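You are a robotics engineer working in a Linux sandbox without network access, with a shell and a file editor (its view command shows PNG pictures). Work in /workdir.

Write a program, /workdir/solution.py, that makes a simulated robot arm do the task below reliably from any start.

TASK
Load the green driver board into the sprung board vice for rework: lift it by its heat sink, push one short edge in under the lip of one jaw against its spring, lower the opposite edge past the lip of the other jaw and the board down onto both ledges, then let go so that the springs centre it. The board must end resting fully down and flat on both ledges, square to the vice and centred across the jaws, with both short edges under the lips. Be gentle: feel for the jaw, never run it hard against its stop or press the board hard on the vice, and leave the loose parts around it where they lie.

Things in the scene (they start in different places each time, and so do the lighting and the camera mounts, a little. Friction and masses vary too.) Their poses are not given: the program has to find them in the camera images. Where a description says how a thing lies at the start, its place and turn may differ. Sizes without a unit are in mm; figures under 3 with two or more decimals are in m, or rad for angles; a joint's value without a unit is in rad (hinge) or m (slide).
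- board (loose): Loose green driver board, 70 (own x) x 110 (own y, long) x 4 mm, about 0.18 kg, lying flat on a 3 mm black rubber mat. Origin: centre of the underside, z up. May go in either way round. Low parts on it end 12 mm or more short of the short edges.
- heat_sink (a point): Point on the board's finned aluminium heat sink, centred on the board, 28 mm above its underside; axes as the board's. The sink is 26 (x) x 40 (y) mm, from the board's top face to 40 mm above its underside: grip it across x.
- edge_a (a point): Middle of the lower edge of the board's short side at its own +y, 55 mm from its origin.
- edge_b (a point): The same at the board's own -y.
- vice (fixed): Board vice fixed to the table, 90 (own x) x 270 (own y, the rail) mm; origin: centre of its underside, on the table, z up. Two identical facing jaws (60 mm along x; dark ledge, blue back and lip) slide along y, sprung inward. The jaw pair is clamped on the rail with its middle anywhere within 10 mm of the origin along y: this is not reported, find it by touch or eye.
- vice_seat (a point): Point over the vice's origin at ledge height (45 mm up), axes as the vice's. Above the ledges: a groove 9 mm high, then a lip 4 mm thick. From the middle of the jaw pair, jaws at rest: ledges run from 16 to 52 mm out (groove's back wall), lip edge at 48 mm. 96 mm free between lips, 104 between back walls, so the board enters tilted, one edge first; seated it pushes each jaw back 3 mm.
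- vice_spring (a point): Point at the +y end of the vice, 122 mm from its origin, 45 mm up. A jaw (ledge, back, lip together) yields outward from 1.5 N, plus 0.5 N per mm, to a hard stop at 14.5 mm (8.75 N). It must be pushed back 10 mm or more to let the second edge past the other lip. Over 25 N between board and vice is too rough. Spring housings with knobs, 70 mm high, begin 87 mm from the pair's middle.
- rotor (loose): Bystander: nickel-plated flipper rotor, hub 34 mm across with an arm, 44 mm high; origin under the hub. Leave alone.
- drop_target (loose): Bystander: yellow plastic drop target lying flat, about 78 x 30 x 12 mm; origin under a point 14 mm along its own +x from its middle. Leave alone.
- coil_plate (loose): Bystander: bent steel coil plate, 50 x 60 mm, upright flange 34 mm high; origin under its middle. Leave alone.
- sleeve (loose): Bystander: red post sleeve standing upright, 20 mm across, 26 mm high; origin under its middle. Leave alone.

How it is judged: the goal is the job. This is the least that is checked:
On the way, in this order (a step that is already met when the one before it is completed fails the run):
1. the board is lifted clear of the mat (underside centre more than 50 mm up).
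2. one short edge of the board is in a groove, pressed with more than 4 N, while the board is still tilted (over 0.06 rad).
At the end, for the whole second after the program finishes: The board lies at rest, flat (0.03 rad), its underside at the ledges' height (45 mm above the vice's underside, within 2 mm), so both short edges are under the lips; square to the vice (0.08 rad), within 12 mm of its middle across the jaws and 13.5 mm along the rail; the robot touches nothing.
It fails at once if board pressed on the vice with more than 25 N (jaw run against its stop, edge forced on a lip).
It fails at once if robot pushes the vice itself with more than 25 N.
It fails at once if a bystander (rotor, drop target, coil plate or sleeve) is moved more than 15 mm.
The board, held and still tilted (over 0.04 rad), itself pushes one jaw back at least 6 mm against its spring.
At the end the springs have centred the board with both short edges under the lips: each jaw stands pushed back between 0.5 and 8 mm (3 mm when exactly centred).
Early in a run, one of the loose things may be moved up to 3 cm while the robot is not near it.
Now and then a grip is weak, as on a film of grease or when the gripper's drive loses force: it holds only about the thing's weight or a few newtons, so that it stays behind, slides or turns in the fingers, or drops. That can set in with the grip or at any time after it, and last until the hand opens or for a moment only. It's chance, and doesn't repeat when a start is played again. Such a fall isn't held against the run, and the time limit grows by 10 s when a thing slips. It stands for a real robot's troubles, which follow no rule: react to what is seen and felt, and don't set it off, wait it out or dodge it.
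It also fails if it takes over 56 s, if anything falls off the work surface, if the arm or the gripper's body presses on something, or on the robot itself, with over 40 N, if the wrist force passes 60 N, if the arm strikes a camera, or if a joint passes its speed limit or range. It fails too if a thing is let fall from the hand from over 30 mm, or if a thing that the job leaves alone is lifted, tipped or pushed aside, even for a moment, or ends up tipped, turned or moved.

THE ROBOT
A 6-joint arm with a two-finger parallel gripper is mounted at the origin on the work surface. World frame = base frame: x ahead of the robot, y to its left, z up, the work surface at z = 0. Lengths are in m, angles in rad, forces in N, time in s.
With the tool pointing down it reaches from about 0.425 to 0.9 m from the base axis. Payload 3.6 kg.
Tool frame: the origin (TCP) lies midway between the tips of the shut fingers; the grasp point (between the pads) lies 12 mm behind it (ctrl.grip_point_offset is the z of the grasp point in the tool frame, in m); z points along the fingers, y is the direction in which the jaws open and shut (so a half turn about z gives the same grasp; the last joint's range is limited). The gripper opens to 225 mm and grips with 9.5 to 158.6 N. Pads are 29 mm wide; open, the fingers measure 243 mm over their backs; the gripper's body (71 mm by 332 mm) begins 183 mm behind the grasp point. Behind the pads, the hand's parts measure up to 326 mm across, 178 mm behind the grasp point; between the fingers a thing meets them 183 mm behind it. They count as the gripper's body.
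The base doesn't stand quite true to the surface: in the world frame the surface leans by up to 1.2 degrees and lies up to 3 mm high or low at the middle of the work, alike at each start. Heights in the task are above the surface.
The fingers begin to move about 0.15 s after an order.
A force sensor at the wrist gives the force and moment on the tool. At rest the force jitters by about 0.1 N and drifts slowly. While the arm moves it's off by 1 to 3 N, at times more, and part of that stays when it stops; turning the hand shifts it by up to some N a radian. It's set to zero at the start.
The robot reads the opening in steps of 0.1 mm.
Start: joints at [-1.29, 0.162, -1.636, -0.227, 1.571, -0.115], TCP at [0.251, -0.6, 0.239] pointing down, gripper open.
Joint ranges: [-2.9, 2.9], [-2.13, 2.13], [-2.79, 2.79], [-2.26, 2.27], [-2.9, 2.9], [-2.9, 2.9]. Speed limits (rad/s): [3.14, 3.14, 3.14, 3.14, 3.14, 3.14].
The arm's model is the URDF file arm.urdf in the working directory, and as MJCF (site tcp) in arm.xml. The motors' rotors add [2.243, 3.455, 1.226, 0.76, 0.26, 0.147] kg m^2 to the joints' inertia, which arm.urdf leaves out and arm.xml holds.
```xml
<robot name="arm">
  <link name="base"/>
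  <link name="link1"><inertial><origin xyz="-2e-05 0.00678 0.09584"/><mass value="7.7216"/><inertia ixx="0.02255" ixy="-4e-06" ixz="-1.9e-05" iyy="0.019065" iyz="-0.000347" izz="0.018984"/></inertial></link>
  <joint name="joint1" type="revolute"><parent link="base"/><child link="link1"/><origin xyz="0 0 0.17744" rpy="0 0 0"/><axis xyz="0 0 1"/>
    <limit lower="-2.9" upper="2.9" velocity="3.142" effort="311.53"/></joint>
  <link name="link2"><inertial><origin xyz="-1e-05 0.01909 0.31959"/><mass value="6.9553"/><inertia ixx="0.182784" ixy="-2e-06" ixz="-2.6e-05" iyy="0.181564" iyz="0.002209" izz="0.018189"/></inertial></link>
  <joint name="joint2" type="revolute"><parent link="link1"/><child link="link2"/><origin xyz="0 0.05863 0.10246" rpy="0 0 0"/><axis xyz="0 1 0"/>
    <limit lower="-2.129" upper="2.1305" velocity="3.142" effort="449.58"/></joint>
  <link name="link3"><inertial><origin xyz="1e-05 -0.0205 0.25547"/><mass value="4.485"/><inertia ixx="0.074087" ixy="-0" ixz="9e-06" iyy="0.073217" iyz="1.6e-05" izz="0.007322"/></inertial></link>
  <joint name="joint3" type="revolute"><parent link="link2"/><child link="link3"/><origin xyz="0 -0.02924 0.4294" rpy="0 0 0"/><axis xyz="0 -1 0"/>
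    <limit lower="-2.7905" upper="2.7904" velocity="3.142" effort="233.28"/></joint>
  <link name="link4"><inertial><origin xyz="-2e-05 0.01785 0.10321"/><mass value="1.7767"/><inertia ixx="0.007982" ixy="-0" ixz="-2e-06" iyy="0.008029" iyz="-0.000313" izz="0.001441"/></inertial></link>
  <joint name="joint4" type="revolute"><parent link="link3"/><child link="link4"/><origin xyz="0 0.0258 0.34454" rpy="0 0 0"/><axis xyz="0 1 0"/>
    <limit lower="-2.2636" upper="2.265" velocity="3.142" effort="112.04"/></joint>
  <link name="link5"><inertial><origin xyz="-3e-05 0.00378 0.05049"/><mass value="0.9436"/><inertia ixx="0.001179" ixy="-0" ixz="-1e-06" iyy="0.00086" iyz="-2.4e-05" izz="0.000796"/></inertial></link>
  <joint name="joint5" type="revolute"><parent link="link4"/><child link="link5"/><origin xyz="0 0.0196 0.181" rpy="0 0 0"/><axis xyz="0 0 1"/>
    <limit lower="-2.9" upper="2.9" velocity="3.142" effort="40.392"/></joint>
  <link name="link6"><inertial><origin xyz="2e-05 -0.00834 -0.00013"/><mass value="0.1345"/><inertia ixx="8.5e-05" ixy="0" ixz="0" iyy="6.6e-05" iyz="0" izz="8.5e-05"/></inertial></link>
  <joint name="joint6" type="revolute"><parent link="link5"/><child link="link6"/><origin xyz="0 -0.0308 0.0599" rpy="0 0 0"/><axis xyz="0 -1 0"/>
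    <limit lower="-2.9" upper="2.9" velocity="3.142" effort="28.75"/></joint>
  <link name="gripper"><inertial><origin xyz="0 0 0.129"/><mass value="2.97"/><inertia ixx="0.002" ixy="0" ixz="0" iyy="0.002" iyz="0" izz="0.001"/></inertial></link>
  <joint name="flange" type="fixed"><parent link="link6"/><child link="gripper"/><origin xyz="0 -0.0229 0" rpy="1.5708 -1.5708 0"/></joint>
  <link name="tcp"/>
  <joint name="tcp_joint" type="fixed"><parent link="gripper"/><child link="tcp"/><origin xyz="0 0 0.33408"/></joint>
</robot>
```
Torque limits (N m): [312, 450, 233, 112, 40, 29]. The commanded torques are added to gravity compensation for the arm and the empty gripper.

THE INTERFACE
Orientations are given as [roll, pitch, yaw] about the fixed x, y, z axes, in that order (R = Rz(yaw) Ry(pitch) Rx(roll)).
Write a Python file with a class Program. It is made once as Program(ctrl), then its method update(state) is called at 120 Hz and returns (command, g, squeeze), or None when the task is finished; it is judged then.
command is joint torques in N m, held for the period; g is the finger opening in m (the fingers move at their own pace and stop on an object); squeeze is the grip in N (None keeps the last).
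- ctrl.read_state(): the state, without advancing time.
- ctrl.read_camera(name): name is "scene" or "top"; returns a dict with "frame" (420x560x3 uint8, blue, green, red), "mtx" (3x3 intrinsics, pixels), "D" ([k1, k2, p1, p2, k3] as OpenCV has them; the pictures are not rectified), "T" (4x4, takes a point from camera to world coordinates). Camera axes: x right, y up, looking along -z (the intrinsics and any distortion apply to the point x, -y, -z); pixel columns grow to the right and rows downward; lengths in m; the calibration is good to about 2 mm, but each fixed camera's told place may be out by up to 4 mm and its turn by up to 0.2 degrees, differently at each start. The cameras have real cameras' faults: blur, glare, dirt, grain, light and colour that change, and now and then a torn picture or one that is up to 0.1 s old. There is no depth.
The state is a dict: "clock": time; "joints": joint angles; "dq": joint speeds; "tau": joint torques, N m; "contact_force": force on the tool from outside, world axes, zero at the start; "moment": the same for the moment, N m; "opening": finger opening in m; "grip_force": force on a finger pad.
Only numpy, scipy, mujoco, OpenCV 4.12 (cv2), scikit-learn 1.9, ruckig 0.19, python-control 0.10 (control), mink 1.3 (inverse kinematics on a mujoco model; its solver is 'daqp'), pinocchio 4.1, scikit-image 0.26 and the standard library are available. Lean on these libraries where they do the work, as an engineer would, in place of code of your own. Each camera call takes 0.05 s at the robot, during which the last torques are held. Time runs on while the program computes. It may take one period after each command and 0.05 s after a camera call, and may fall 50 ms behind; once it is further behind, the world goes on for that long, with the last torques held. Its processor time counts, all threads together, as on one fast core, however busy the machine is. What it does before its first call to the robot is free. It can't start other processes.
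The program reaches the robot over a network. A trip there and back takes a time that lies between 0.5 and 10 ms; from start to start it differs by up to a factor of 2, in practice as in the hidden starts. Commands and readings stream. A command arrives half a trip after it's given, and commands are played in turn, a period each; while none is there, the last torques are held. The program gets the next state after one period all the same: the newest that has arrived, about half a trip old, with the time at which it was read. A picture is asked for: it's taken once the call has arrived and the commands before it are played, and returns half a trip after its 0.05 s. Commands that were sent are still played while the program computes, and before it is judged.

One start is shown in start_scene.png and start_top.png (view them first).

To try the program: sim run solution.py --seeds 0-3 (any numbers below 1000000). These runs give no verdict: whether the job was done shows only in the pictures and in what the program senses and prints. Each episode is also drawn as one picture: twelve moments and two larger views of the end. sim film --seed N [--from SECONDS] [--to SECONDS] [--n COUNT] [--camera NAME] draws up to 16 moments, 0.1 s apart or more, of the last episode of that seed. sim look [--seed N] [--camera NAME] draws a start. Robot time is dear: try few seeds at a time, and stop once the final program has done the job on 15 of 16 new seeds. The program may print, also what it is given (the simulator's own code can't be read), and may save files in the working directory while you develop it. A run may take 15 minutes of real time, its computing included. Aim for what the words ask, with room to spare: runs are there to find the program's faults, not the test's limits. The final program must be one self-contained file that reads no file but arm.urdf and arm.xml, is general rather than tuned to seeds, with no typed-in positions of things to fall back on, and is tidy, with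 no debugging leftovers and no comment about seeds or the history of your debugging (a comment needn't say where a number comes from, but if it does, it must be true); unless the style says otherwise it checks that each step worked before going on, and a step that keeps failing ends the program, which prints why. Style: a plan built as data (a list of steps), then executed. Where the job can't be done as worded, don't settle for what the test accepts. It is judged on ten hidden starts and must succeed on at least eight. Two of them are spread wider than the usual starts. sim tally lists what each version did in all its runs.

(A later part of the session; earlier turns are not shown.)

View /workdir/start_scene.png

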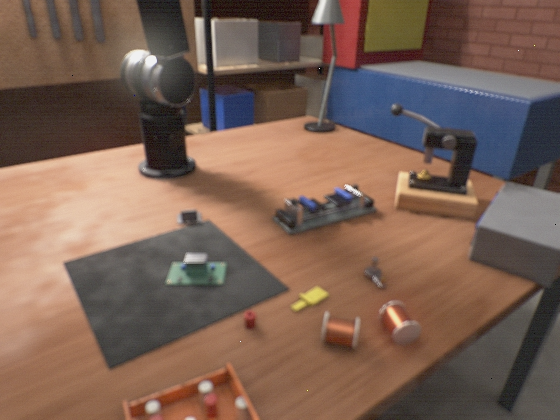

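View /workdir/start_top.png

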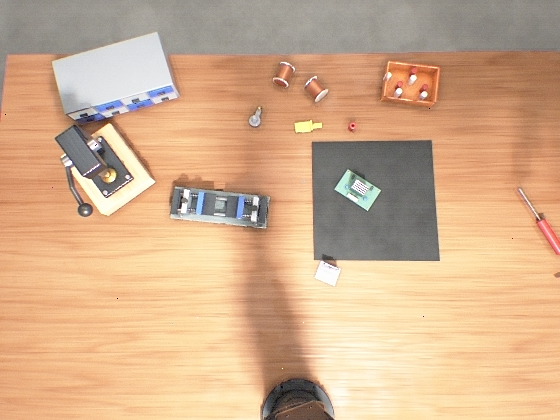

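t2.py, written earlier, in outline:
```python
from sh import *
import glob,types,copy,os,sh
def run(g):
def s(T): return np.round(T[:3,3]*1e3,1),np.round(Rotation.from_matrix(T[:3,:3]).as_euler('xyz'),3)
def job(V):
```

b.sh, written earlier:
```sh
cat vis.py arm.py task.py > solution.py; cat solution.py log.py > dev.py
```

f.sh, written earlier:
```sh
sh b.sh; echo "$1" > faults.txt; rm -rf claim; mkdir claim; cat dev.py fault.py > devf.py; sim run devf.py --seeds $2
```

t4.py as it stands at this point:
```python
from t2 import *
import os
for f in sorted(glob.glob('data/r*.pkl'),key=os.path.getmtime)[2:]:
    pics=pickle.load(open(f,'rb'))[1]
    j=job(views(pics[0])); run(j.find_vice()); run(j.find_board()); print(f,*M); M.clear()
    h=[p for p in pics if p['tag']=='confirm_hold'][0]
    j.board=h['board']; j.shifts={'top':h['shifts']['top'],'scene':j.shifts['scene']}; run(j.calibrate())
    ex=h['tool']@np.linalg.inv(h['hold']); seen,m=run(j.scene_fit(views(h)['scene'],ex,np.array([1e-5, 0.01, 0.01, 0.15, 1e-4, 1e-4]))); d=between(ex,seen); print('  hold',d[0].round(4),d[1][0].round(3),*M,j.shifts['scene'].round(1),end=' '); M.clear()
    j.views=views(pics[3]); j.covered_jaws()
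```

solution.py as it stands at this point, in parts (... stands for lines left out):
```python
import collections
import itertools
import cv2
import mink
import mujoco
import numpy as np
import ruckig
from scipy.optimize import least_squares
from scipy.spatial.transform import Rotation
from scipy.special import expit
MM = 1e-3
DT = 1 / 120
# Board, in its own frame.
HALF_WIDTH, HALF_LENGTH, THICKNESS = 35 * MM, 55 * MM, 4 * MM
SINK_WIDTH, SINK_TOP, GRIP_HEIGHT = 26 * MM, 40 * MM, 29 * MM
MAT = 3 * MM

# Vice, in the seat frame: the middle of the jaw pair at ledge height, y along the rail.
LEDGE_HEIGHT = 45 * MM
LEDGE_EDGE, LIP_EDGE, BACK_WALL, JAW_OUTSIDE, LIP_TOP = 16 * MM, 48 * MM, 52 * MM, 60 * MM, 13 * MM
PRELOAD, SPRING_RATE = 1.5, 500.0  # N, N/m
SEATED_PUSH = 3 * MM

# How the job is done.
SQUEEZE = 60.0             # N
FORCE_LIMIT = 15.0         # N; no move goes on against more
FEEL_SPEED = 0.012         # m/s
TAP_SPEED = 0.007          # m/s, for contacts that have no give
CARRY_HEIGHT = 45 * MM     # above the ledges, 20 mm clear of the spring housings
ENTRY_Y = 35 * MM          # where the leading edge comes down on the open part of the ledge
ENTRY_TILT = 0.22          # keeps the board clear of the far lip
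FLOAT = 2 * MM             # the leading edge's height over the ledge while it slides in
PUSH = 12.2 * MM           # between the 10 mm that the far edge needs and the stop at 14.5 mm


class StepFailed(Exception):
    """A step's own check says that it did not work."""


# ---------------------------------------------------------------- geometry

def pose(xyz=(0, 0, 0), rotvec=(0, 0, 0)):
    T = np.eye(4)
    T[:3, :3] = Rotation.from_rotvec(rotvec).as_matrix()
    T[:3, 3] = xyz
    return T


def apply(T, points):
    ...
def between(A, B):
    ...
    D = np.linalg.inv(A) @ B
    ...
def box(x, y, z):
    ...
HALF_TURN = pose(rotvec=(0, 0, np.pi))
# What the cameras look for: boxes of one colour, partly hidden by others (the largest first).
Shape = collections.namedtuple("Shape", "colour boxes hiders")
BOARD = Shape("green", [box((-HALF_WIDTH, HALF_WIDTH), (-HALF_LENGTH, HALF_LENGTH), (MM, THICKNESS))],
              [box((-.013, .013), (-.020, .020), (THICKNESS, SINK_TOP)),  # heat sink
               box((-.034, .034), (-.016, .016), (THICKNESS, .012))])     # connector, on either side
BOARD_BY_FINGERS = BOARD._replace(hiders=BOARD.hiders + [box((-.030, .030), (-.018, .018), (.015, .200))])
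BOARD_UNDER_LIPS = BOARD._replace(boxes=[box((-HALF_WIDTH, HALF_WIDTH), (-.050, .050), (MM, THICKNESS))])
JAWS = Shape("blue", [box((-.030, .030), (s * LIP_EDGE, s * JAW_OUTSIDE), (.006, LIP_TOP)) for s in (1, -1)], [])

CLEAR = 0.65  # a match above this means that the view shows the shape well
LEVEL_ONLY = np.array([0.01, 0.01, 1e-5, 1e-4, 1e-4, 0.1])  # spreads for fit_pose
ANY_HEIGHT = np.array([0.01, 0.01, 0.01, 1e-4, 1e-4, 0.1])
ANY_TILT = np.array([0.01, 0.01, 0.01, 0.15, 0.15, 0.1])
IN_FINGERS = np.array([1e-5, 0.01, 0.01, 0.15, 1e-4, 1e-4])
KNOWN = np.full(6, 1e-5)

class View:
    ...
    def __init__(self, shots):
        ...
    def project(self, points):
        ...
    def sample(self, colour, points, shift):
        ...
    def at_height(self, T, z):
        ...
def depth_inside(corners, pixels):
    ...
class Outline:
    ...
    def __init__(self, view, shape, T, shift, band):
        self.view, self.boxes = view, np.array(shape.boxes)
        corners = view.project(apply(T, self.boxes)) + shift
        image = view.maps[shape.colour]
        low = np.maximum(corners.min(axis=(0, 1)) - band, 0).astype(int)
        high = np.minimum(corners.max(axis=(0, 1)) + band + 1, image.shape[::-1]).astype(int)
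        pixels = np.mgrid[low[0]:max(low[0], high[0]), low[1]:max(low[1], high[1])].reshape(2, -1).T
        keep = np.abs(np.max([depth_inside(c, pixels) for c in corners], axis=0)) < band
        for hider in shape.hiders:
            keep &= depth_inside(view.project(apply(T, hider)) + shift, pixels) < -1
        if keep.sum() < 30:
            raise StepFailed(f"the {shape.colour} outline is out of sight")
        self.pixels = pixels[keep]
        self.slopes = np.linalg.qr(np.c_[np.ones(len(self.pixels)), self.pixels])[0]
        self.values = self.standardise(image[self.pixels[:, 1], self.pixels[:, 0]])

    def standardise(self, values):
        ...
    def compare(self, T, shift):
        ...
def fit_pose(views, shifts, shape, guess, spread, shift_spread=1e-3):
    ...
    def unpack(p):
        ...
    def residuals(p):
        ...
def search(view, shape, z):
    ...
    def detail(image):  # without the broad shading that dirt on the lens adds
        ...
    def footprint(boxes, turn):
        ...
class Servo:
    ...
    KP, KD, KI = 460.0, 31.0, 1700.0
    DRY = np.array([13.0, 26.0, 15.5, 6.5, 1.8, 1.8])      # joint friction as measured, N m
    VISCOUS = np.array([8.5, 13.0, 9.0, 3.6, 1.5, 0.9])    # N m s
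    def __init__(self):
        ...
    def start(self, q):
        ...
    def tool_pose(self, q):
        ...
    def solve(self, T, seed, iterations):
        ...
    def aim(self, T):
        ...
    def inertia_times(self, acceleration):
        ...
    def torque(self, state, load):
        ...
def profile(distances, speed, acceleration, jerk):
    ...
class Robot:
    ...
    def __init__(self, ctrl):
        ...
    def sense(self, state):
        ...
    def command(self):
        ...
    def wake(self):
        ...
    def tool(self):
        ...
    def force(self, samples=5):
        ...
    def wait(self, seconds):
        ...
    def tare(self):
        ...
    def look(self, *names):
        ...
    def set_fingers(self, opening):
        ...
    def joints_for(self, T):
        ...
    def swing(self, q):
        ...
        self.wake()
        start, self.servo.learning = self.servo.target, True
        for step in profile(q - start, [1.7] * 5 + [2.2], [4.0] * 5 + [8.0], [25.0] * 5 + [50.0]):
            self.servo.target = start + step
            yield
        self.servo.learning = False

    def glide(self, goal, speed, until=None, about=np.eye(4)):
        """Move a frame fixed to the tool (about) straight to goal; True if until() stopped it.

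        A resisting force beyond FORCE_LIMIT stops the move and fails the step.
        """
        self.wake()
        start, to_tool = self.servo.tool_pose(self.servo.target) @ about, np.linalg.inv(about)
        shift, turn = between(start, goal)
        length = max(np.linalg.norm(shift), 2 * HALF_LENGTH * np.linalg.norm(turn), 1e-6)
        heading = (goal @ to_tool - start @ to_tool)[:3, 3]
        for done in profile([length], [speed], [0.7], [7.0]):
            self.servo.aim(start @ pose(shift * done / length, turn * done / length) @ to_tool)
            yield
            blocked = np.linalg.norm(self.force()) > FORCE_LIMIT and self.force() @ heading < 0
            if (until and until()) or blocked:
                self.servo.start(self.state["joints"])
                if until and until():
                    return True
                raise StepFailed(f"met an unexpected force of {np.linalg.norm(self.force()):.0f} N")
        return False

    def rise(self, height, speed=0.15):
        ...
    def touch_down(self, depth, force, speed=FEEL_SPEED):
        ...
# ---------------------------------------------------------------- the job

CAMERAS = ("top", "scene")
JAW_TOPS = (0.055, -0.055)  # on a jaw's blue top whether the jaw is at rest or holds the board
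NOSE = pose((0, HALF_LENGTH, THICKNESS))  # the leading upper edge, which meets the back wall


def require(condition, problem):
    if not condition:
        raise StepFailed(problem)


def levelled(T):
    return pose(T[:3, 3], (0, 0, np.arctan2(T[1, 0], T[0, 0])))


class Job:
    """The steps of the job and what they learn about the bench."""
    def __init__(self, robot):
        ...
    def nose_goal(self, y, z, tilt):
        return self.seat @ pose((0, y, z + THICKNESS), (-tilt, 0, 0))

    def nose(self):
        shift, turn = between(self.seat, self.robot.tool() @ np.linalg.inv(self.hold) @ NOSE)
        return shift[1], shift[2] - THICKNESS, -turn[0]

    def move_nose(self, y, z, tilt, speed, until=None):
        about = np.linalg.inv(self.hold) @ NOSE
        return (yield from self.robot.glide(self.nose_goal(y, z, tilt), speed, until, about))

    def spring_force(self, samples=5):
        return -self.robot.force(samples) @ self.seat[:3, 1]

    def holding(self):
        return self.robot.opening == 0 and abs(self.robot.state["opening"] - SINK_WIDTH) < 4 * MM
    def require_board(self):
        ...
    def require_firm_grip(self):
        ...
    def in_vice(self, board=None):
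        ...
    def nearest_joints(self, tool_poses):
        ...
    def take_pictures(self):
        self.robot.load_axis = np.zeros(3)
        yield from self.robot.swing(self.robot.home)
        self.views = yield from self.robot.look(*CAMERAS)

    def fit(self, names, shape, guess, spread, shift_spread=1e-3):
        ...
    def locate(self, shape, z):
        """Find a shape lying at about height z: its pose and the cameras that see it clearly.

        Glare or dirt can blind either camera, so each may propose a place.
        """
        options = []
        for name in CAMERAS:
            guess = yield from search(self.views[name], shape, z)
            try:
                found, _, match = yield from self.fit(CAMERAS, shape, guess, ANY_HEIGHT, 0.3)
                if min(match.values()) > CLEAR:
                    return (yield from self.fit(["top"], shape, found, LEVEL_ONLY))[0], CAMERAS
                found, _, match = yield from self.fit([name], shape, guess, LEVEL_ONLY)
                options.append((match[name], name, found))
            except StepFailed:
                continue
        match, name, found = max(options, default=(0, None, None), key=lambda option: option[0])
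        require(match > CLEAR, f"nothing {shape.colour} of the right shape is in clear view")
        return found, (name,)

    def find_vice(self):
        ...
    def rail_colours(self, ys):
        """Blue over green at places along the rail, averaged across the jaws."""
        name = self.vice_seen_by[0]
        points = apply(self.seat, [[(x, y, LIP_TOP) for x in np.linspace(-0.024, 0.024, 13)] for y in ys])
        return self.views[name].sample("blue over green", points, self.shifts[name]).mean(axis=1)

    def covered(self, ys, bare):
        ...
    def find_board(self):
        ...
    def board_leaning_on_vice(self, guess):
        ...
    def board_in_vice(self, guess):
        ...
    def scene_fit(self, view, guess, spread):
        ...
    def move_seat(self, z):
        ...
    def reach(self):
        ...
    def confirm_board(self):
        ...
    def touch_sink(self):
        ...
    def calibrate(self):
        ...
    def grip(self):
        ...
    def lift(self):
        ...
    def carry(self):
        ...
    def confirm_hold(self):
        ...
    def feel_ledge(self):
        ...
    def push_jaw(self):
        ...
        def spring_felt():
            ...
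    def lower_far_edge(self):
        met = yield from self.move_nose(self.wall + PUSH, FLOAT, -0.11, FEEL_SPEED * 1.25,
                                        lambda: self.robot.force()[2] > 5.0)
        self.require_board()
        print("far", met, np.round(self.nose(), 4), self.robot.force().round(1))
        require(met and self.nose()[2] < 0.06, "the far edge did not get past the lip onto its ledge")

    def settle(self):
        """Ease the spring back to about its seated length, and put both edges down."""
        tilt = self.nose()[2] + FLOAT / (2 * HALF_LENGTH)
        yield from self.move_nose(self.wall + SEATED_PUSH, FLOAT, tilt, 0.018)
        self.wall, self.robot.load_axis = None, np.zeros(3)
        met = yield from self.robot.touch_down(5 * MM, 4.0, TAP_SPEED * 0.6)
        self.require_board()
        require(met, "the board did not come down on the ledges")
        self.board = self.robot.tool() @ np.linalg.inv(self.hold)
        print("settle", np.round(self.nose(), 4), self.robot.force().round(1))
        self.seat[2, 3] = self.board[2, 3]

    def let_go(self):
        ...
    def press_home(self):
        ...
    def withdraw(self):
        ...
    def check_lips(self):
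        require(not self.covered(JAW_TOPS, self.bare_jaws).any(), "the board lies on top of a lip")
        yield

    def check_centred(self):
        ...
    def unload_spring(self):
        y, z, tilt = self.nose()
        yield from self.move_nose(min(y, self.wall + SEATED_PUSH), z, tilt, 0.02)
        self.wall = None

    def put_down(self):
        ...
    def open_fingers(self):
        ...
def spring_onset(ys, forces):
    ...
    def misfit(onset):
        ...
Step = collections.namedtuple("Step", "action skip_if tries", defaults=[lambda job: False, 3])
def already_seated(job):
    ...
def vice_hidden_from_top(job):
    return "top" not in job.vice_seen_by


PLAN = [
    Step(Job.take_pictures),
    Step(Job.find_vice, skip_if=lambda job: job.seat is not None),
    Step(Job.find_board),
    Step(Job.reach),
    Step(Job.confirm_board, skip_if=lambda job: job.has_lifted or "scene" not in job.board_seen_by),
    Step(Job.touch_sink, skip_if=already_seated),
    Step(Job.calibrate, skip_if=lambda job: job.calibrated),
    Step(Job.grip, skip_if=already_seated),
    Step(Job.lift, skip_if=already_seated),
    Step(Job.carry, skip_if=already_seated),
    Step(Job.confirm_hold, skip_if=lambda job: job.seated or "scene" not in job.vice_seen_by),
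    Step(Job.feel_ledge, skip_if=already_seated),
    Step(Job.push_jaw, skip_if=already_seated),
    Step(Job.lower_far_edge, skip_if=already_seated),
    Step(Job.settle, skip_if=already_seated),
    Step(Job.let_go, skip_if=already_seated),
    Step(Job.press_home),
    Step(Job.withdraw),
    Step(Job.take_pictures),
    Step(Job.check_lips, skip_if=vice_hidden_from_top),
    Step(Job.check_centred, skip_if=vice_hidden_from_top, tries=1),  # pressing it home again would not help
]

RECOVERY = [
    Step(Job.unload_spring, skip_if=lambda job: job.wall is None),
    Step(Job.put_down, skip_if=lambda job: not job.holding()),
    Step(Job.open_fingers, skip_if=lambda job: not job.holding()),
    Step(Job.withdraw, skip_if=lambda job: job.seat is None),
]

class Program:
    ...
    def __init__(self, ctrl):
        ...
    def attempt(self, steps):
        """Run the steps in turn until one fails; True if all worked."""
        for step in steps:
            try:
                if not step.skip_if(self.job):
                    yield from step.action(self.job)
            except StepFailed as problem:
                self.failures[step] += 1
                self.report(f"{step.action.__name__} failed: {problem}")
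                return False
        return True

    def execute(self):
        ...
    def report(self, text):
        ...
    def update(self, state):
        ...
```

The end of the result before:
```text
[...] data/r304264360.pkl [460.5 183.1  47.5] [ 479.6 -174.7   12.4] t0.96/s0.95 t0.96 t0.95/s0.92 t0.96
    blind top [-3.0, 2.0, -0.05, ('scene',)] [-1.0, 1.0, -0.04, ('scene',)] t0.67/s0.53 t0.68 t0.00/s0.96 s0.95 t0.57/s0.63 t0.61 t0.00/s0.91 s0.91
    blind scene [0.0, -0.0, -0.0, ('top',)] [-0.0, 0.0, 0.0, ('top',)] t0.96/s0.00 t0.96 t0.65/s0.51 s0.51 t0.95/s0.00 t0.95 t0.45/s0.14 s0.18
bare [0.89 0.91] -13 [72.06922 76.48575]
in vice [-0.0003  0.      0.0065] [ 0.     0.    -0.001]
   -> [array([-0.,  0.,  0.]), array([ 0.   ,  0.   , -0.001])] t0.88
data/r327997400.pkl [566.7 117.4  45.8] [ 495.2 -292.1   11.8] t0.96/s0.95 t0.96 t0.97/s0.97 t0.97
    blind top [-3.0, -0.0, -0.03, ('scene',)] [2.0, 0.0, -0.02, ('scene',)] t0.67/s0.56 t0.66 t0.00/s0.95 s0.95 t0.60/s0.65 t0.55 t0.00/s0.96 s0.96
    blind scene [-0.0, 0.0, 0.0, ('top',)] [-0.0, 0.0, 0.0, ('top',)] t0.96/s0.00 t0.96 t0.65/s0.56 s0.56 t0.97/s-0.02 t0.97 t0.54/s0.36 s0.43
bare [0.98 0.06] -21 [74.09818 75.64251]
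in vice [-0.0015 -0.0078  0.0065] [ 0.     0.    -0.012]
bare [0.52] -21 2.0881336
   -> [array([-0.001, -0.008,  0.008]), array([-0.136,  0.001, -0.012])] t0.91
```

```bash
cd /workdir; cat > t5.py <<'E'
from t2 import *
D=[]
for f in sorted(glob.glob('data/r*.pkl'),key=os.path.getmtime)[2:]:
    pics=pickle.load(open(f,'rb'))[1]; j=job(views(pics[0])); run(j.find_vice()); D.append(j)
for z0 in (.006,.002,-.002):
  for out in (.060,.058):
    for two in (0,1):
      b=[box((-.03,.03),(s*.048,s*out),(z0,.013)) for s in (1,-1)]
      if two: b=[np.vstack([box((-.03,.03),(s*.048,s*out),(.009,.013)),box((-.03,.03),(s*.052,s*out),(z0,.013))]) for s in (1,-1)]
      S=Shape('blue',b,[]); R=[]
      for j in D:
        T,_,m=run(j.fit(['top'],S,j.seat,LEVEL_ONLY)); U,_,n=run(j.fit(['scene'],S,j.seat,LEVEL_ONLY)); R.append([between(T,U)[1][2],m['top'],n['scene'],between(j.seat,T)[1][2]])
      R=np.array(R); print(z0,out,two,R.mean(0).round(3),R[:,0].std().round(3))
E
OMP_NUM_THREADS=1 python t5.py
```

```text
0.006 0.06 0 [-0.036  0.948  0.926  0.   ] 0.012
0.006 0.06 1 [-0.034  0.947  0.92   0.   ] 0.011
0.006 0.058 0 [-0.039  0.894  0.907  0.   ] 0.012
0.006 0.058 1 [-0.036  0.895  0.908  0.   ] 0.012
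0.002 0.06 0 [-0.035  0.949  0.925 -0.   ] 0.011
0.002 0.06 1 [-0.028  0.946  0.928  0.   ] 0.01
0.002 0.058 0 [-0.037  0.895  0.912 -0.   ] 0.012
0.002 0.058 1 [-0.031  0.895  0.923  0.   ] 0.01
-0.002 0.06 0 [-0.034  0.949  0.903 -0.001] 0.012
-0.002 0.06 1 [-0.027  0.945  0.916 -0.   ] 0.01
-0.002 0.058 0 [-0.037  0.894  0.897 -0.   ] 0.012
-0.002 0.058 1 [-0.03   0.896  0.916  0.   ] 0.012
```

```bash
cd /workdir; sed -i 's/for z0 in (.006,.002,-.002)/for z0 in (.003,0,-.003)/; s/for out in (.060,.058)/for out in (.060,.062,.064)/; s/for two in (0,1)/for two in (1,)/' t5.py; OMP_NUM_THREADS=1 python t5.py
```

```text
0.003 0.06 1 [-0.029  0.946  0.927  0.   ] 0.01
0.003 0.062 1 [-0.024  0.961  0.917 -0.   ] 0.01
0.003 0.064 1 [-0.021  0.945  0.893  0.   ] 0.01
0 0.06 1 [-0.027  0.945  0.925  0.   ] 0.01
0 0.062 1 [-0.024  0.959  0.912 -0.   ] 0.01
0 0.064 1 [-0.02   0.942  0.886  0.   ] 0.01
-0.003 0.06 1 [-0.026  0.944  0.91  -0.   ] 0.011
-0.003 0.062 1 [-0.023  0.957  0.894  0.   ] 0.011
-0.003 0.064 1 [-0.019  0.939  0.867  0.   ] 0.011
```

```bash
cd /workdir; python - <<'E'
import re
s=open('vis.py').read()
s=s.replace('''JAWS = Shape("blue", [box((-.030, .030), (s * LIP_EDGE, s * JAW_OUTSIDE), (.006, LIP_TOP)) for s in (1, -1)], [])''','''JAW = np.vstack([box((-.030, .030), (LIP_EDGE, .062), (.009, LIP_TOP)),    # lip
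                 box((-.030, .030), (BACK_WALL, .062), (.003, LIP_TOP))])  # back
JAWS = Shape("blue", [JAW, JAW * [1, -1, 1]], [])''').replace("BACK_WALL, JAW_OUTSIDE, LIP_TOP = 16 * MM, 48 * MM, 52 * MM, 60 * MM,","BACK_WALL, LIP_TOP = 16 * MM, 48 * MM, 52 * MM,").replace("CLEAR = 0.65 ","CLEAR = 0.73 ")
s='''"""Load the driver board into the sprung vice.

The cameras find the board and the jaws. Everything finer is felt: the heat sink's height, the
ledge, the jaw's spring and the far ledge. PLAN, near the end, lists the steps.
"""
'''+s
open('vis.py','w').write(s)
s=open('task.py').read()
s=s.replace(".mean(axis=1)\n\n    def covered","\n        return np.percentile(colours, 25, axis=1)  # parts on the board leave some green showing\n\n    def covered").replace('return self.views[name].sample("blue over green"','colours = self.views[name].sample("blue over green"').replace("places along the rail, averaged across the jaws","places along the rail")
s=s.replace('''                found, _, match = yield from self.fit(CAMERAS, shape, guess, ANY_HEIGHT, 0.3)
                if min(match.values()) > CLEAR:
''','''                found, shifts, match = yield from self.fit(CAMERAS, shape, guess, ANY_HEIGHT, 0.3)
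                if min(match.values()) > CLEAR:
                    if self.seat is None:  # share the disagreement between the cameras, once
                        self.shifts = shifts
''')
s=s.replace('''until=None):
        about = np.linalg.inv(self.hold) @ NOSE
        return (yield from self.robot.glide(self.nose_goal(y, z, tilt), speed, until, about))
''','''until=lambda: False):
        stopped = yield from self.robot.glide(self.nose_goal(y, z, tilt), speed, lambda: until() or not self.holding(),
                                              about=np.linalg.inv(self.hold) @ NOSE)
        self.require_board()
        return stopped
''')
s=s.replace('''lambda: self.robot.force()[2] > 5.0)
        self.require_board()
''','''lambda: self.robot.force()[2] > 5.0)
''')
s=s.replace('''        y, z, tilt = self.nose()
        yield from self.move_nose(min(y, self.wall + SEATED_PUSH), z, tilt, 0.02)
        self.wall = None
''','''        y, z, tilt = self.nose()
        yield from self.move_nose(min(y, self.wall + SEATED_PUSH), z, tilt, 0.02)
''').replace("skip_if=lambda job: job.wall is None)","skip_if=lambda job: job.wall is None or not job.holding())").replace("        self.robot.load_axis = np.zeros(3)\n        yield from self.robot.swing(self.robot.home)","        self.wall, self.robot.load_axis = None, np.zeros(3)\n        yield from self.robot.swing(self.robot.home)")
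s=s.replace('''"the board lies on top of a lip")
        yield
''','''"the board lies on top of a lip")
''').replace("yield from step.action(self.job)","yield from step.action(self.job) or ()")
s=s.replace('''            blocked = np.linalg.norm(self.force()) > FORCE_LIMIT and self.force() @ heading < 0
            if (until and until()) or blocked:
                self.servo.start(self.state["joints"])
                if until and until():
                    return True
                raise StepFailed(f"met an unexpected force of {np.linalg.norm(self.force()):.0f} N")
''','''            force, stopped = self.force(), until()
            if stopped or (np.linalg.norm(force) > FORCE_LIMIT and force @ heading < 0):
                self.servo.start(self.state["joints"])
                require(stopped, f"met an unexpected force of {np.linalg.norm(force):.0f} N")
                return True
''').replace("def glide(self, goal, speed, until=None,","def glide(self, goal, speed, until=lambda: False,")
s=s.replace('''def require(condition, problem):
    if not condition:
        raise StepFailed(problem)


''','')
open('task.py','w').write(s)
s=open('vis.py').read()
s=s.replace('''it did not work."""
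''','''it did not work."""


def require(condition, problem):
    if not condition:
        raise StepFailed(problem)
''').replace('''        if keep.sum() < 30:
            raise StepFailed(f"the {shape.colour} outline is out of sight")''','''        require(keep.sum() >= 30, f"the {shape.colour} outline is out of sight")''')
open('vis.py','w').write(s)
E
sh b.sh; OMP_NUM_THREADS=1 python t2.py | grep -E "FAIL|bare|->|^data"; cat > t6.py <<'E'
from t2 import *
q0=np.array([-1.29, 0.162, -1.636, -0.227, 1.571, -0.115])
R=Robot(types.SimpleNamespace(read_state=lambda:dict(joints=q0,contact_force=np.zeros(3)),grip_point_offset=-.0115)); j=Job(R)
for x,y in [(.38,.05),(.42,.1),(.42,.35),(.55,.2),(.75,.1),(.75,.35),(.85,.2)]:
    o=''
    for yaw in np.arange(-.9,.91,.3):
        j.seat=pose((x,y,.045),(0,0,np.pi+yaw)); ab=j.nose_goal(ENTRY_Y,CARRY_HEIGHT,ENTRY_TILT)@np.linalg.inv(NOSE)
        o+=' %d'%sum(R.joints_for(ab@h) is not None for h in (j.grasp,HALF_TURN@j.grasp))
    print(x,y,o)
for x,y in [(.38,-.1),(.42,-.4),(.7,-.1),(.72,-.42),(.8,-.3)]:
    print(x,y,[sum(R.joints_for(pose((x,y,.04),(0,0,a+k))@j.grasp) is not None for k in (0,np.pi)) for a in np.arange(0,3.2,.2)])
E
python t6.py; sed -n '/the job$/,$p' solution.py
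```

```text
data/r774469806.pkl [538.6 145.7  47.9] [ 604.1 -121.    11.5] t0.95/s0.89 t0.95 t0.95/s0.91 t0.95
data/r792664968.pkl [644.7 199.7  40.9] [ 540.1 -295.5    6.8] t0.96/s0.93 t0.96 t0.97/s0.97 t0.98
data/r794485914.pkl [593.6 144.9  44.9] [ 457.6 -175.2    8.1] t0.97/s0.93 t0.97 t0.95/s0.97 t0.96
data/r805725175.pkl [459.8 132.1  49.4] [ 626.7 -172.2   13.4] t0.97/s0.91 t0.98 t0.94/s0.97 t0.94
bare [0.97 0.05] -23 [74.595695 80.65883 ]
bare [0.23] -23 2.8155499
   -> [array([-0.002, -0.009,  0.008]), array([-0.137,  0.   , -0.007])] t0.85
data/r97088314.pkl [621.  205.4  45.2] [ 586.5 -151.2   10.1] t0.94/s0.92 t0.94 t0.96/s0.87 t0.96
data/r97584110.pkl [569.1 175.8  46.5] [ 620.7 -218.5    8.5] t0.97/s0.91 t0.97 t0.96/s0.95 t0.96
data/r97672906.pkl [657.6 211.   47.2] [ 535.  -219.2   13.2] t0.95/s0.92 t0.95 t0.94/s0.88 t0.94
data/r100865617.pkl [515.1 260.3  46.3] [ 488.2 -187.6   14.4] t0.97/s0.95 t0.97 t0.95/s0.96 t0.95
data/r131911343.pkl [439.1 296.7  39.9] [ 537.8 -179.5    7.2] t0.98/s0.86 t0.98 t0.97/s0.94 t0.97
data/r134038877.pkl [612.4 144.9  45.6] [ 614.3 -223.8   14.1] t0.92/s0.88 t0.93 t0.94/s0.96 t0.94
data/r244535086.pkl [517.2 229.6  40.5] [ 537.7 -169.7    9.3] t0.89/s0.89 t0.89 t0.54/s0.35 t0.57 t0.86/s0.95 t0.85
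    FAIL scene nothing green of the right shape is in clear view t0.89/s0.00 t0.89 t0.62/s0.59 s0.58 t0.47/s0.44 t0.57 t0.31/s0.23 s0.33
data/r263406120.pkl [595.6 235.9  44.3] [ 503.6 -299.7   11.1] t0.97/s0.91 t0.97 t0.97/s0.92 t0.97
bare [ 0.98 -0.03] -17 [77.45163 79.11342]
bare [0.85] -17 4.948723
   -> [array([ 0.005, -0.025,  0.004]), array([-0.386,  0.019, -0.098])] t0.81
data/r282527602.pkl [459.7 243.6  37.9] [ 550.9 -227.1    7.3] t0.98/s0.94 t0.98 t0.96/s0.92 t0.96
data/r293228858.pkl [532.2 119.2  46.4] [ 492.8 -190.    12. ] t0.97/s0.93 t0.97 t0.95/s0.97 t0.95
bare [0.99 0.06] -19 [70.89514 70.87587]
bare [0.02] -19 13.134626
   -> [array([-0.002, -0.017,  0.008]), array([-0.149,  0.001, -0.013])] t0.96
data/r304264360.pkl [460.2 183.1  46. ] [ 479.2 -174.8   11.8] t0.98/s0.96 t0.98 t0.95/s0.91 t0.95
bare [0.88 0.89] -15 [71.01644 76.49344]
   -> [array([-0., -0.,  0.]), array([ 0.   ,  0.   , -0.001])] t0.88
data/r327997400.pkl [567.  118.5  44.7] [ 495.3 -291.2   11.5] t0.98/s0.95 t0.98 t0.98/s0.97 t0.97
bare [0.98 0.07] -22 [74.216324 76.221306]
bare [0.36] -22 1.8558619
   -> [array([-0.001, -0.008,  0.008]), array([-0.136,  0.001, -0.013])] t0.91
0.38 0.05  2 2 2 2 2 2 1
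0.42 0.1  2 2 2 2 2 2 2
0.42 0.35  1 1 2 2 2 2 2
0.55 0.2  1 2 2 2 2 2 2
0.75 0.1  2 2 2 2 2 2 2
0.75 0.35  1 2 2 2 2 2 2
0.85 0.2  2 2 2 2 2 2 2
0.38 -0.1 [2, 2, 2, 1, 1, 1, 1, 1, 1, 2, 2, 2, 2, 2, 2, 2]
0.42 -0.4 [2, 1, 1, 1, 1, 1, 1, 2, 2, 2, 2, 2, 2, 2, 2, 2]
0.7 -0.1 [2, 2, 2, 2, 1, 1, 1, 1, 1, 1, 2, 2, 2, 2, 2, 2]
0.72 -0.42 [2, 2, 2, 1, 1, 1, 1, 1, 2, 2, 2, 2, 2, 2, 2, 2]
0.8 -0.3 [2, 2, 2, 1, 1, 1, 1, 1, 1, 2, 2, 2, 2, 2, 2, 2]
# ---------------------------------------------------------------- the job

CAMERAS = ("top", "scene")
JAW_TOPS = (0.055, -0.055)  # on a jaw's blue top whether the jaw is at rest or holds the board
NOSE = pose((0, HALF_LENGTH, THICKNESS))  # the leading upper edge, which meets the back wall


def levelled(T):
    return pose(T[:3, 3], (0, 0, np.arctan2(T[1, 0], T[0, 0])))


class Job:
    """The steps of the job and what they learn about the bench."""

    def __init__(self, robot):
        self.robot = robot
        self.grasp = np.array([[0, 1, 0, 0], [1, 0, 0, 0],
                               [0, 0, -1, GRIP_HEIGHT + robot.ctrl.grip_point_offset], [0, 0, 0, 1.0]])
        self.hold = self.grasp              # tool pose in the board's frame, +y being the leading edge
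        self.shifts = {"top": np.zeros(2), "scene": np.zeros(2)}  # the cameras' pixel offsets
        self.views = self.board = self.seat = None
        self.board_seen_by = self.vice_seen_by = ()  # the cameras with a clear view, the better first
        self.seen_seat = None               # the seat as the cameras place it; touch refines self.seat
        self.bare_jaws = self.bare_ledge = None  # their colours with nothing on them
        self.height_error = 0.0             # of the board: as felt less as seen
        self.wall = None                    # y at which the leading edge met the back wall
        self.calibrated = self.has_lifted = self.seated = False

    # -- the held board, by its leading edge: y along the rail, z above the ledge, nose-down tilt

    def nose_goal(self, y, z, tilt):
        return self.seat @ pose((0, y, z + THICKNESS), (-tilt, 0, 0))

    def nose(self):
        shift, turn = between(self.seat, self.robot.tool() @ np.linalg.inv(self.hold) @ NOSE)
        return shift[1], shift[2] - THICKNESS, -turn[0]

    def move_nose(self, y, z, tilt, speed, until=lambda: False):
        stopped = yield from self.robot.glide(self.nose_goal(y, z, tilt), speed, lambda: until() or not self.holding(),
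                                              about=np.linalg.inv(self.hold) @ NOSE)
        self.require_board()
        return stopped

    def spring_force(self, samples=5):
        return -self.robot.force(samples) @ self.seat[:3, 1]

    def holding(self):
        return self.robot.opening == 0 and abs(self.robot.state["opening"] - SINK_WIDTH) < 4 * MM

    def require_board(self):
        require(self.holding(), "the heat sink is not between the fingers")

    def require_firm_grip(self):
        self.require_board()
        require(self.robot.state["grip_force"] > 0.7 * SQUEEZE, "the grip is weak")

    def in_vice(self, board=None):
        """Whether the board lies between the spring housings, roughly along the rail."""
        shift, turn = between(self.seat, self.board if board is None else board)
        return np.all(np.abs(shift) < [0.02, 0.033, 0.02]) and abs(np.sin(turn[2])) < 0.3

    def nearest_joints(self, tool_poses):
        """Of equivalent tool poses, the index and joints of the one that turns the wrist least."""
        options = [(i, q) for i, q in enumerate(map(self.robot.joints_for, tool_poses)) if q is not None]
        require(options, "the place is out of reach")
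        return min(options, key=lambda option: abs(option[1][5] - self.robot.servo.target[5]))

    # -- looking

    def take_pictures(self):
        self.wall, self.robot.load_axis = None, np.zeros(3)
        yield from self.robot.swing(self.robot.home)
        self.views = yield from self.robot.look(*CAMERAS)

    def fit(self, names, shape, guess, spread, shift_spread=1e-3):
        views = {name: self.views[name] for name in names}
        return (yield from fit_pose(views, self.shifts, shape, guess, spread, shift_spread))

    def locate(self, shape, z):
        """Find a shape lying at about height z: its pose and the cameras that see it clearly.

        Glare or dirt can blind either camera, so each may propose a place.
        """
        options = []
        for name in CAMERAS:
            guess = yield from search(self.views[name], shape, z)
            try:
                found, shifts, match = yield from self.fit(CAMERAS, shape, guess, ANY_HEIGHT, 0.3)
                if min(match.values()) > CLEAR:
                    if self.seat is None:  # share the disagreement between the cameras, once
                        self.shifts = shifts
                    return (yield from self.fit(["top"], shape, found, LEVEL_ONLY))[0], CAMERAS
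                found, _, match = yield from self.fit([name], shape, guess, LEVEL_ONLY)
                options.append((match[name], name, found))
            except StepFailed:
                continue
        match, name, found = max(options, default=(0, None, None), key=lambda option: option[0])
        require(match > CLEAR, f"nothing {shape.colour} of the right shape is in clear view")
        return found, (name,)

    def find_vice(self):
        seat, self.vice_seen_by = yield from self.locate(JAWS, LEDGE_HEIGHT)
        # Lead with the jaw that tilts the board's face towards the scene camera.
        towards_camera = (self.views["scene"].T[:3, 3] - seat[:3, 3])[1] * seat[1, 1] > 0
        self.seat = levelled(seat if towards_camera else seat @ HALF_TURN)
        self.seen_seat, self.bare_jaws = self.seat.copy(), self.rail_colours(JAW_TOPS)
        self.bare_ledge = self.rail_colours([0.03, -0.03]).mean()

    def rail_colours(self, ys):
        """Blue over green at places along the rail."""
        name = self.vice_seen_by[0]
        points = apply(self.seat, [[(x, y, LIP_TOP) for x in np.linspace(-0.024, 0.024, 13)] for y in ys])
        colours = self.views[name].sample("blue over green", points, self.shifts[name])
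        return np.percentile(colours, 25, axis=1)  # parts on the board leave some green showing

    def covered(self, ys, bare):
        """Whether the vice at these places shows the board's green rather than its bare colour."""
        green = self.rail_colours(np.arange(-0.044, 0.045, 0.004)).min()
        print("bare", ((self.rail_colours(ys) - green) / (bare - green)).round(2), round(green), bare)
        return self.rail_colours(ys) - green < 0.55 * (bare - green)

    def find_board(self):
        self.seat, self.seated = self.seen_seat.copy(), False
        surface = self.seat[2, 3] - LEDGE_HEIGHT
        if self.has_lifted:  # it may have been dropped or put down on the vice
            self.board_seen_by = self.vice_seen_by
            guess = yield from search(self.views[self.vice_seen_by[0]], BOARD, self.seat[2, 3] + LIP_TOP / 2)
            if self.in_vice(guess):
                self.board = yield from self.board_in_vice(guess)
                return
            if np.all(np.abs(between(self.seat, guess)[0][:2]) < [0.08, 0.18]):
                self.board = yield from self.board_leaning_on_vice(guess)
                return
        self.board, self.board_seen_by = yield from self.locate(BOARD, surface + MAT)

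    def board_leaning_on_vice(self, guess):
        face = np.mgrid[-0.03:0.031:0.01, -0.05:0.051:0.01, THICKNESS:1].reshape(3, -1).T
        heights = self.seat[2, 3] + np.arange(-LEDGE_HEIGHT, 0.04, 0.004)
        guess = max((self.views["top"].at_height(guess, z) for z in heights),
                    key=lambda T: self.views["scene"].sample("green", apply(T, face), self.shifts["scene"]).mean())
        board, _, match = yield from self.fit(CAMERAS, BOARD, guess, ANY_TILT, 0.3)
        require(match["top"] > CLEAR and board[2, 2] > np.cos(0.6), "the board is not lying face up")
        return board

    def board_in_vice(self, guess):
        """The jaws hide too much for a fit of the tilt; it follows from which parts are covered."""
        if guess[:3, 1] @ self.seat[:3, 1] < 0:
            guess = guess @ HALF_TURN
        on_lips = self.covered(JAW_TOPS, self.bare_jaws)
        self.seated = not on_lips.any()
        shape = BOARD_UNDER_LIPS if self.seated else BOARD
        board, _, _ = yield from self.fit(self.vice_seen_by[:1], shape, guess, LEVEL_ONLY)
        shift, turn = between(self.seat, board)
        print("in vice", shift.round(4), turn.round(3))
        shift[2], tilt = LIP_TOP * on_lips.all(), 0.0
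        if on_lips.sum() == 1:
            high = 1 if on_lips[0] else -1
            low_end = HALF_LENGTH - high * shift[1]
            if self.covered([-high * (LEDGE_EDGE + 0.007)], self.bare_ledge)[0]:  # low end on the other ledge
                slope = LIP_TOP / (LIP_EDGE + low_end)
            else:                                                                 # or dived in between the ledges
                slope = LIP_TOP / (LIP_EDGE - LEDGE_EDGE)
            tilt = high * np.arctan(slope)
            shift[1] += high * HALF_LENGTH * (1 - np.cos(tilt))
            shift[2] = LIP_TOP - slope * (LIP_EDGE - high * shift[1])
        return self.seat @ pose(shift, turn) @ pose(rotvec=(tilt, 0, 0))

    def scene_fit(self, view, guess, spread):
        board, _, match = yield from fit_pose({"scene": view}, self.shifts, BOARD_BY_FINGERS, guess, spread)
        return board, match["scene"]

    def move_seat(self, z):
        """Take a felt ledge height; the camera's fix moves along its line of sight with it."""
        self.seat = self.views[self.vice_seen_by[0]].at_height(self.seat, z)

    # -- picking

    def reach(self):
        self.robot.opening, self.hold = 0.0, self.grasp
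        margin = 0.012 if self.board_seen_by == CAMERAS else 0.020  # one camera alone cannot tell height
        above = pose((0, 0, SINK_TOP - self.grasp[2, 3] + margin)) @ self.grasp
        boards = [self.board, self.board @ HALF_TURN]
        choice, q = self.nearest_joints([board @ above for board in boards])
        self.board = boards[choice]
        yield from self.robot.swing(q)
        yield from self.robot.set_fingers(0.0)

    def confirm_board(self):
        view = (yield from self.robot.look("scene"))["scene"]
        before, match_before = yield from self.scene_fit(self.views["scene"], self.board, LEVEL_ONLY)
        now, match = yield from self.scene_fit(view, self.board, LEVEL_ONLY)
        shift, turn = between(before, now)
        require(np.linalg.norm(shift) < 5 * MM and abs(turn[2]) < 0.08 and match > match_before - 0.25,
                "the board has been moved")

    def touch_sink(self):
        robot = self.robot
        yield from robot.tare()
        goal = robot.servo.tool_pose(robot.servo.target) @ pose((0, 0, 0.032))
        met = yield from robot.glide(goal, TAP_SPEED, lambda: robot.force(3)[2] > 2.5)
        require(met, "the heat sink is not under the fingers")
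        error = between(self.board, robot.tool())[0][2] - SINK_TOP
        print('sink', round(error, 4))
        self.height_error = error
        self.board = self.views[self.board_seen_by[0]].at_height(self.board, self.board[2, 3] + error)
        yield from robot.rise(3 * MM)

    def calibrate(self):
        """Correct the cameras by the board on the mat, whose height is now known by touch."""
        self.robot.resting = self.calibrated = True
        if self.vice_seen_by != CAMERAS:
            self.move_seat(self.board[2, 3] - MAT + LEDGE_HEIGHT)
        elif self.board_seen_by == CAMERAS:  # their height error is about the same at the vice
            self.move_seat(self.seat[2, 3] + self.height_error)
        self.seen_seat = self.seat.copy()
        if self.board_seen_by == CAMERAS:
            _, shifts, _ = yield from self.fit(["scene"], BOARD, self.board, KNOWN, 2.0)
            self.shifts.update(shifts)

    def grip(self):
        robot = self.robot
        yield from robot.set_fingers(0.058)
        yield from robot.glide(self.board @ pose((0, 0, SINK_TOP + 3 * MM - self.grasp[2, 3])) @ self.grasp, 0.1)
        yield from robot.glide(self.board @ self.grasp, 0.04)
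        yield from robot.set_fingers(0.0)
        self.require_firm_grip()

    def lift(self):
        robot, self.has_lifted = self.robot, True
        if self.in_vice():  # draw the low edge out from under a lip or a ledge first
            ends = apply(np.linalg.inv(self.seat) @ self.board, [[0, HALF_LENGTH, 0], [0, -HALF_LENGTH, 0]])
            low = ends[:, 2].argmin()
            free = LEDGE_EDGE - 0.008 if ends[low, 2] < -0.006 else LIP_EDGE - 0.010
            draw = max(abs(ends[low, 1]) - free, 0) * (ends[low, 2] < LIP_TOP / 2)
            yield from robot.glide(self.board @ pose((0, draw if low else -draw, 1.5 * MM)) @ self.grasp, 0.03)
        height = max(self.seat[2, 3] + CARRY_HEIGHT - self.board[2, 3], 0.03)
        yield from robot.rise(height)
        yield from robot.wait(0.15)
        self.require_firm_grip()

    def carry(self):
        above = self.nose_goal(ENTRY_Y, CARRY_HEIGHT, ENTRY_TILT) @ np.linalg.inv(NOSE)
        holds = [self.grasp, HALF_TURN @ self.grasp]
        choice, q = self.nearest_joints([above @ hold for hold in holds])
        self.hold = holds[choice]
        yield from self.robot.swing(q)
        self.require_firm_grip()

    def confirm_hold(self):
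        view = (yield from self.robot.look("scene"))["scene"]
        self.require_firm_grip()
        expected = self.robot.tool() @ np.linalg.inv(self.hold)
        seen, match = yield from self.scene_fit(view, expected, IN_FINGERS)
        shift, turn = between(expected, seen)
        print("hold", shift.round(4), turn.round(3), round(match, 2))
        require(match > 0.4 and abs(shift[1]) < 0.013 and abs(shift[2]) < 0.010 and abs(turn[0]) < 0.1,
                "the board has shifted in the fingers")

    # -- loading

    def feel_ledge(self):
        yield from self.move_nose(ENTRY_Y, LIP_TOP + 3 * MM, ENTRY_TILT, 0.06)
        yield from self.robot.tare()
        met = yield from self.robot.touch_down(self.nose()[1] + 0.012, 3.0)
        self.require_firm_grip()
        height = self.nose()[1]
        print("ledge", round(height, 4))
        require(met and height < 0.009, "the leading edge did not land on the ledge")
        self.move_seat(self.seat[2, 3] + height)
        yield from self.robot.rise(FLOAT, 0.02)
        yield from self.move_nose(ENTRY_Y, FLOAT, ENTRY_TILT, 0.03)

    def push_jaw(self):
        track = []

        def spring_felt():
            track.append((self.nose()[0], self.spring_force(1)))
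            return self.spring_force(8) > PRELOAD + 2.5

        yield from self.robot.tare()
        self.robot.load_axis = self.seat[:3, 1]
        met = yield from self.move_nose(BACK_WALL + 0.018, FLOAT, ENTRY_TILT, FEEL_SPEED, spring_felt)
        self.require_firm_grip()
        require(met, "the jaw's spring was not felt")
        self.wall, level = spring_onset(*np.transpose(track))
        print("wall", round(self.wall, 4), round(level, 2), round(self.nose()[0] - self.wall, 4))
        require(self.nose()[0] - self.wall > 1.5 * MM, "the edge met something that does not yield")
        stopped = yield from self.move_nose(self.wall + PUSH, FLOAT, ENTRY_TILT, FEEL_SPEED,
                                            lambda: self.spring_force() > 11.5)
        require(not stopped, "the jaw reached its stop early")
        yield from self.robot.wait(0.15)
        print("spring", round(self.spring_force(12), 2))
        require(self.spring_force(12) > level + SPRING_RATE * PUSH - 1.5, "the board gave way in the fingers")

    def lower_far_edge(self):
        met = yield from self.move_nose(self.wall + PUSH, FLOAT, -0.11, FEEL_SPEED * 1.25,
                                        lambda: self.robot.force()[2] > 5.0)
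        print("far", met, np.round(self.nose(), 4), self.robot.force().round(1))
        require(met and self.nose()[2] < 0.06, "the far edge did not get past the lip onto its ledge")

    def settle(self):
        """Ease the spring back to about its seated length, and put both edges down."""
        tilt = self.nose()[2] + FLOAT / (2 * HALF_LENGTH)
        yield from self.move_nose(self.wall + SEATED_PUSH, FLOAT, tilt, 0.018)
        self.wall, self.robot.load_axis = None, np.zeros(3)
        met = yield from self.robot.touch_down(5 * MM, 4.0, TAP_SPEED * 0.6)
        self.require_board()
        require(met, "the board did not come down on the ledges")
        self.board = self.robot.tool() @ np.linalg.inv(self.hold)
        print("settle", np.round(self.nose(), 4), self.robot.force().round(1))
        self.seat[2, 3] = self.board[2, 3]

    def let_go(self):
        yield from self.robot.set_fingers(0.05)
        require(self.robot.state["opening"] > 0.04, "the fingers did not open")
        yield from self.robot.rise(SINK_TOP - self.grasp[2, 3] + 3.5 * MM)

    def press_home(self):
        """The jaws' friction can hold the board up: a light press seats it and tells its height."""
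        yield from self.robot.set_fingers(0.0)
        yield from self.robot.tare()
        depth = self.robot.tool()[2, 3] - (self.seat[2, 3] + SINK_TOP - 0.010)
        met = yield from self.robot.touch_down(depth, 6.0, TAP_SPEED * 0.6)
        height = self.robot.tool()[2, 3] - SINK_TOP - self.seat[2, 3]
        print("press", met, round(height, 4))
        require(met and height < 3 * MM, "the board does not lie down on the ledges")

    def withdraw(self):
        yield from self.robot.rise(max(self.seat[2, 3] + 0.08 - self.robot.tool()[2, 3], 0.0))

    def check_lips(self):
        require(not self.covered(JAW_TOPS, self.bare_jaws).any(), "the board lies on top of a lip")

    def check_centred(self):
        board, _, match = yield from self.fit(["top"], BOARD_UNDER_LIPS, self.seat, LEVEL_ONLY)
        shift, turn = between(self.seat, board)
        print("inspect", shift.round(4), turn.round(3), match)
        require(match["top"] > 0.4, "the board is down on the ledges, but too unclear in the picture to check")
        require(np.all(np.abs(shift[:2]) < [0.010, 0.005]) and abs(turn[2]) < 0.07,
                "the board does not look square and centred in the vice")

    # -- after a failure

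    def unload_spring(self):
        y, z, tilt = self.nose()
        yield from self.move_nose(min(y, self.wall + SEATED_PUSH), z, tilt, 0.02)

    def put_down(self):
        """Rest the board on whatever is under it."""
        robot = self.robot
        if not -8.0 < robot.force()[2] < 4.0:
            return  # it already bears on something
        below = self.board @ self.grasp
        over_pick_up = np.linalg.norm((robot.tool() - below)[:2, 3]) < 3 * MM
        spare = robot.tool()[2, 3] - below[2, 3] - 0.025  # the board may hang that much lower by now
        yield from robot.rise(-spare if over_pick_up and spare > 0 else MM, 0.1)
        yield from robot.tare()
        met = yield from robot.touch_down(0.1, 2.5, FEEL_SPEED)
        require(met, "there is nothing under the board")

    def open_fingers(self):
        yield from self.robot.set_fingers(0.058)


def spring_onset(ys, forces):
    """Where a push met the sprung jaw, and the force just after: fits a step followed by the spring's ramp."""
    def misfit(onset):
        rest = forces - SPRING_RATE * np.maximum(ys - onset, 0)
        before, after = rest[ys < onset][-80:], rest[ys >= onset]
        step = np.clip(after.mean() - before.mean(), PRELOAD - 0.3, PRELOAD + 1.5)
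        rest = (rest - step * (ys >= onset))[ys > ys[-1] - 0.014]
        return rest.var(), onset, rest.mean() + step

    require(np.ptp(ys) > 3 * MM, "the edge is blocked short of the jaw")
    return min(map(misfit, np.arange(max(ys.min() + MM, ys[-1] - 0.011), ys[-1], 0.2 * MM)))[1:]


Step = collections.namedtuple("Step", "action skip_if tries", defaults=[lambda job: False, 3])


def already_seated(job):
    return job.seated


def vice_hidden_from_top(job):
    return "top" not in job.vice_seen_by


PLAN = [
    Step(Job.take_pictures),
    Step(Job.find_vice, skip_if=lambda job: job.seat is not None),
    Step(Job.find_board),
    Step(Job.reach),
    Step(Job.confirm_board, skip_if=lambda job: job.has_lifted or "scene" not in job.board_seen_by),
    Step(Job.touch_sink, skip_if=already_seated),
    Step(Job.calibrate, skip_if=lambda job: job.calibrated),
    Step(Job.grip, skip_if=already_seated),
    Step(Job.lift, skip_if=already_seated),
    Step(Job.carry, skip_if=already_seated),
    Step(Job.confirm_hold, skip_if=lambda job: job.seated or "scene" not in job.vice_seen_by),
    Step(Job.feel_ledge, skip_if=already_seated),
    Step(Job.push_jaw, skip_if=already_seated),
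    Step(Job.lower_far_edge, skip_if=already_seated),
    Step(Job.settle, skip_if=already_seated),
    Step(Job.let_go, skip_if=already_seated),
    Step(Job.press_home),
    Step(Job.withdraw),
    Step(Job.take_pictures),
    Step(Job.check_lips, skip_if=vice_hidden_from_top),
    Step(Job.check_centred, skip_if=vice_hidden_from_top, tries=1),  # pressing it home again would not help
]

RECOVERY = [
    Step(Job.unload_spring, skip_if=lambda job: job.wall is None or not job.holding()),
    Step(Job.put_down, skip_if=lambda job: not job.holding()),
    Step(Job.open_fingers, skip_if=lambda job: not job.holding()),
    Step(Job.withdraw, skip_if=lambda job: job.seat is None),
]


class Program:
    """Runs PLAN. After a failed step it runs RECOVERY and starts over from fresh pictures."""

    def __init__(self, ctrl):
        cv2.setNumThreads(1)
        self.robot = Robot(ctrl)
        self.job = Job(self.robot)
        self.failures = collections.Counter()
        self.routine = self.execute()

    def attempt(self, steps):
        """Run the steps in turn until one fails; True if all worked."""
        for step in steps:
            try:
                if not step.skip_if(self.job):
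                    yield from step.action(self.job) or ()
            except StepFailed as problem:
                self.failures[step] += 1
                self.report(f"{step.action.__name__} failed: {problem}")
                return False
        return True

    def execute(self):
        steps = PLAN
        while not (yield from self.attempt(steps)):
            spent = [step for step, count in self.failures.items() if count >= step.tries]
            if spent:
                yield from self.attempt(RECOVERY)
                self.report(f"giving up at {spent[0].action.__name__}")
                return
            steps = RECOVERY + PLAN
        self.report("the board is seated in the vice")

    def report(self, text):
        print(f"{self.robot.state['clock']:.1f} s: {text}")

    def update(self, state):
        self.robot.sense(state)
        try:
            next(self.routine)
        except StopIteration:
            return None
        return self.robot.command()
```

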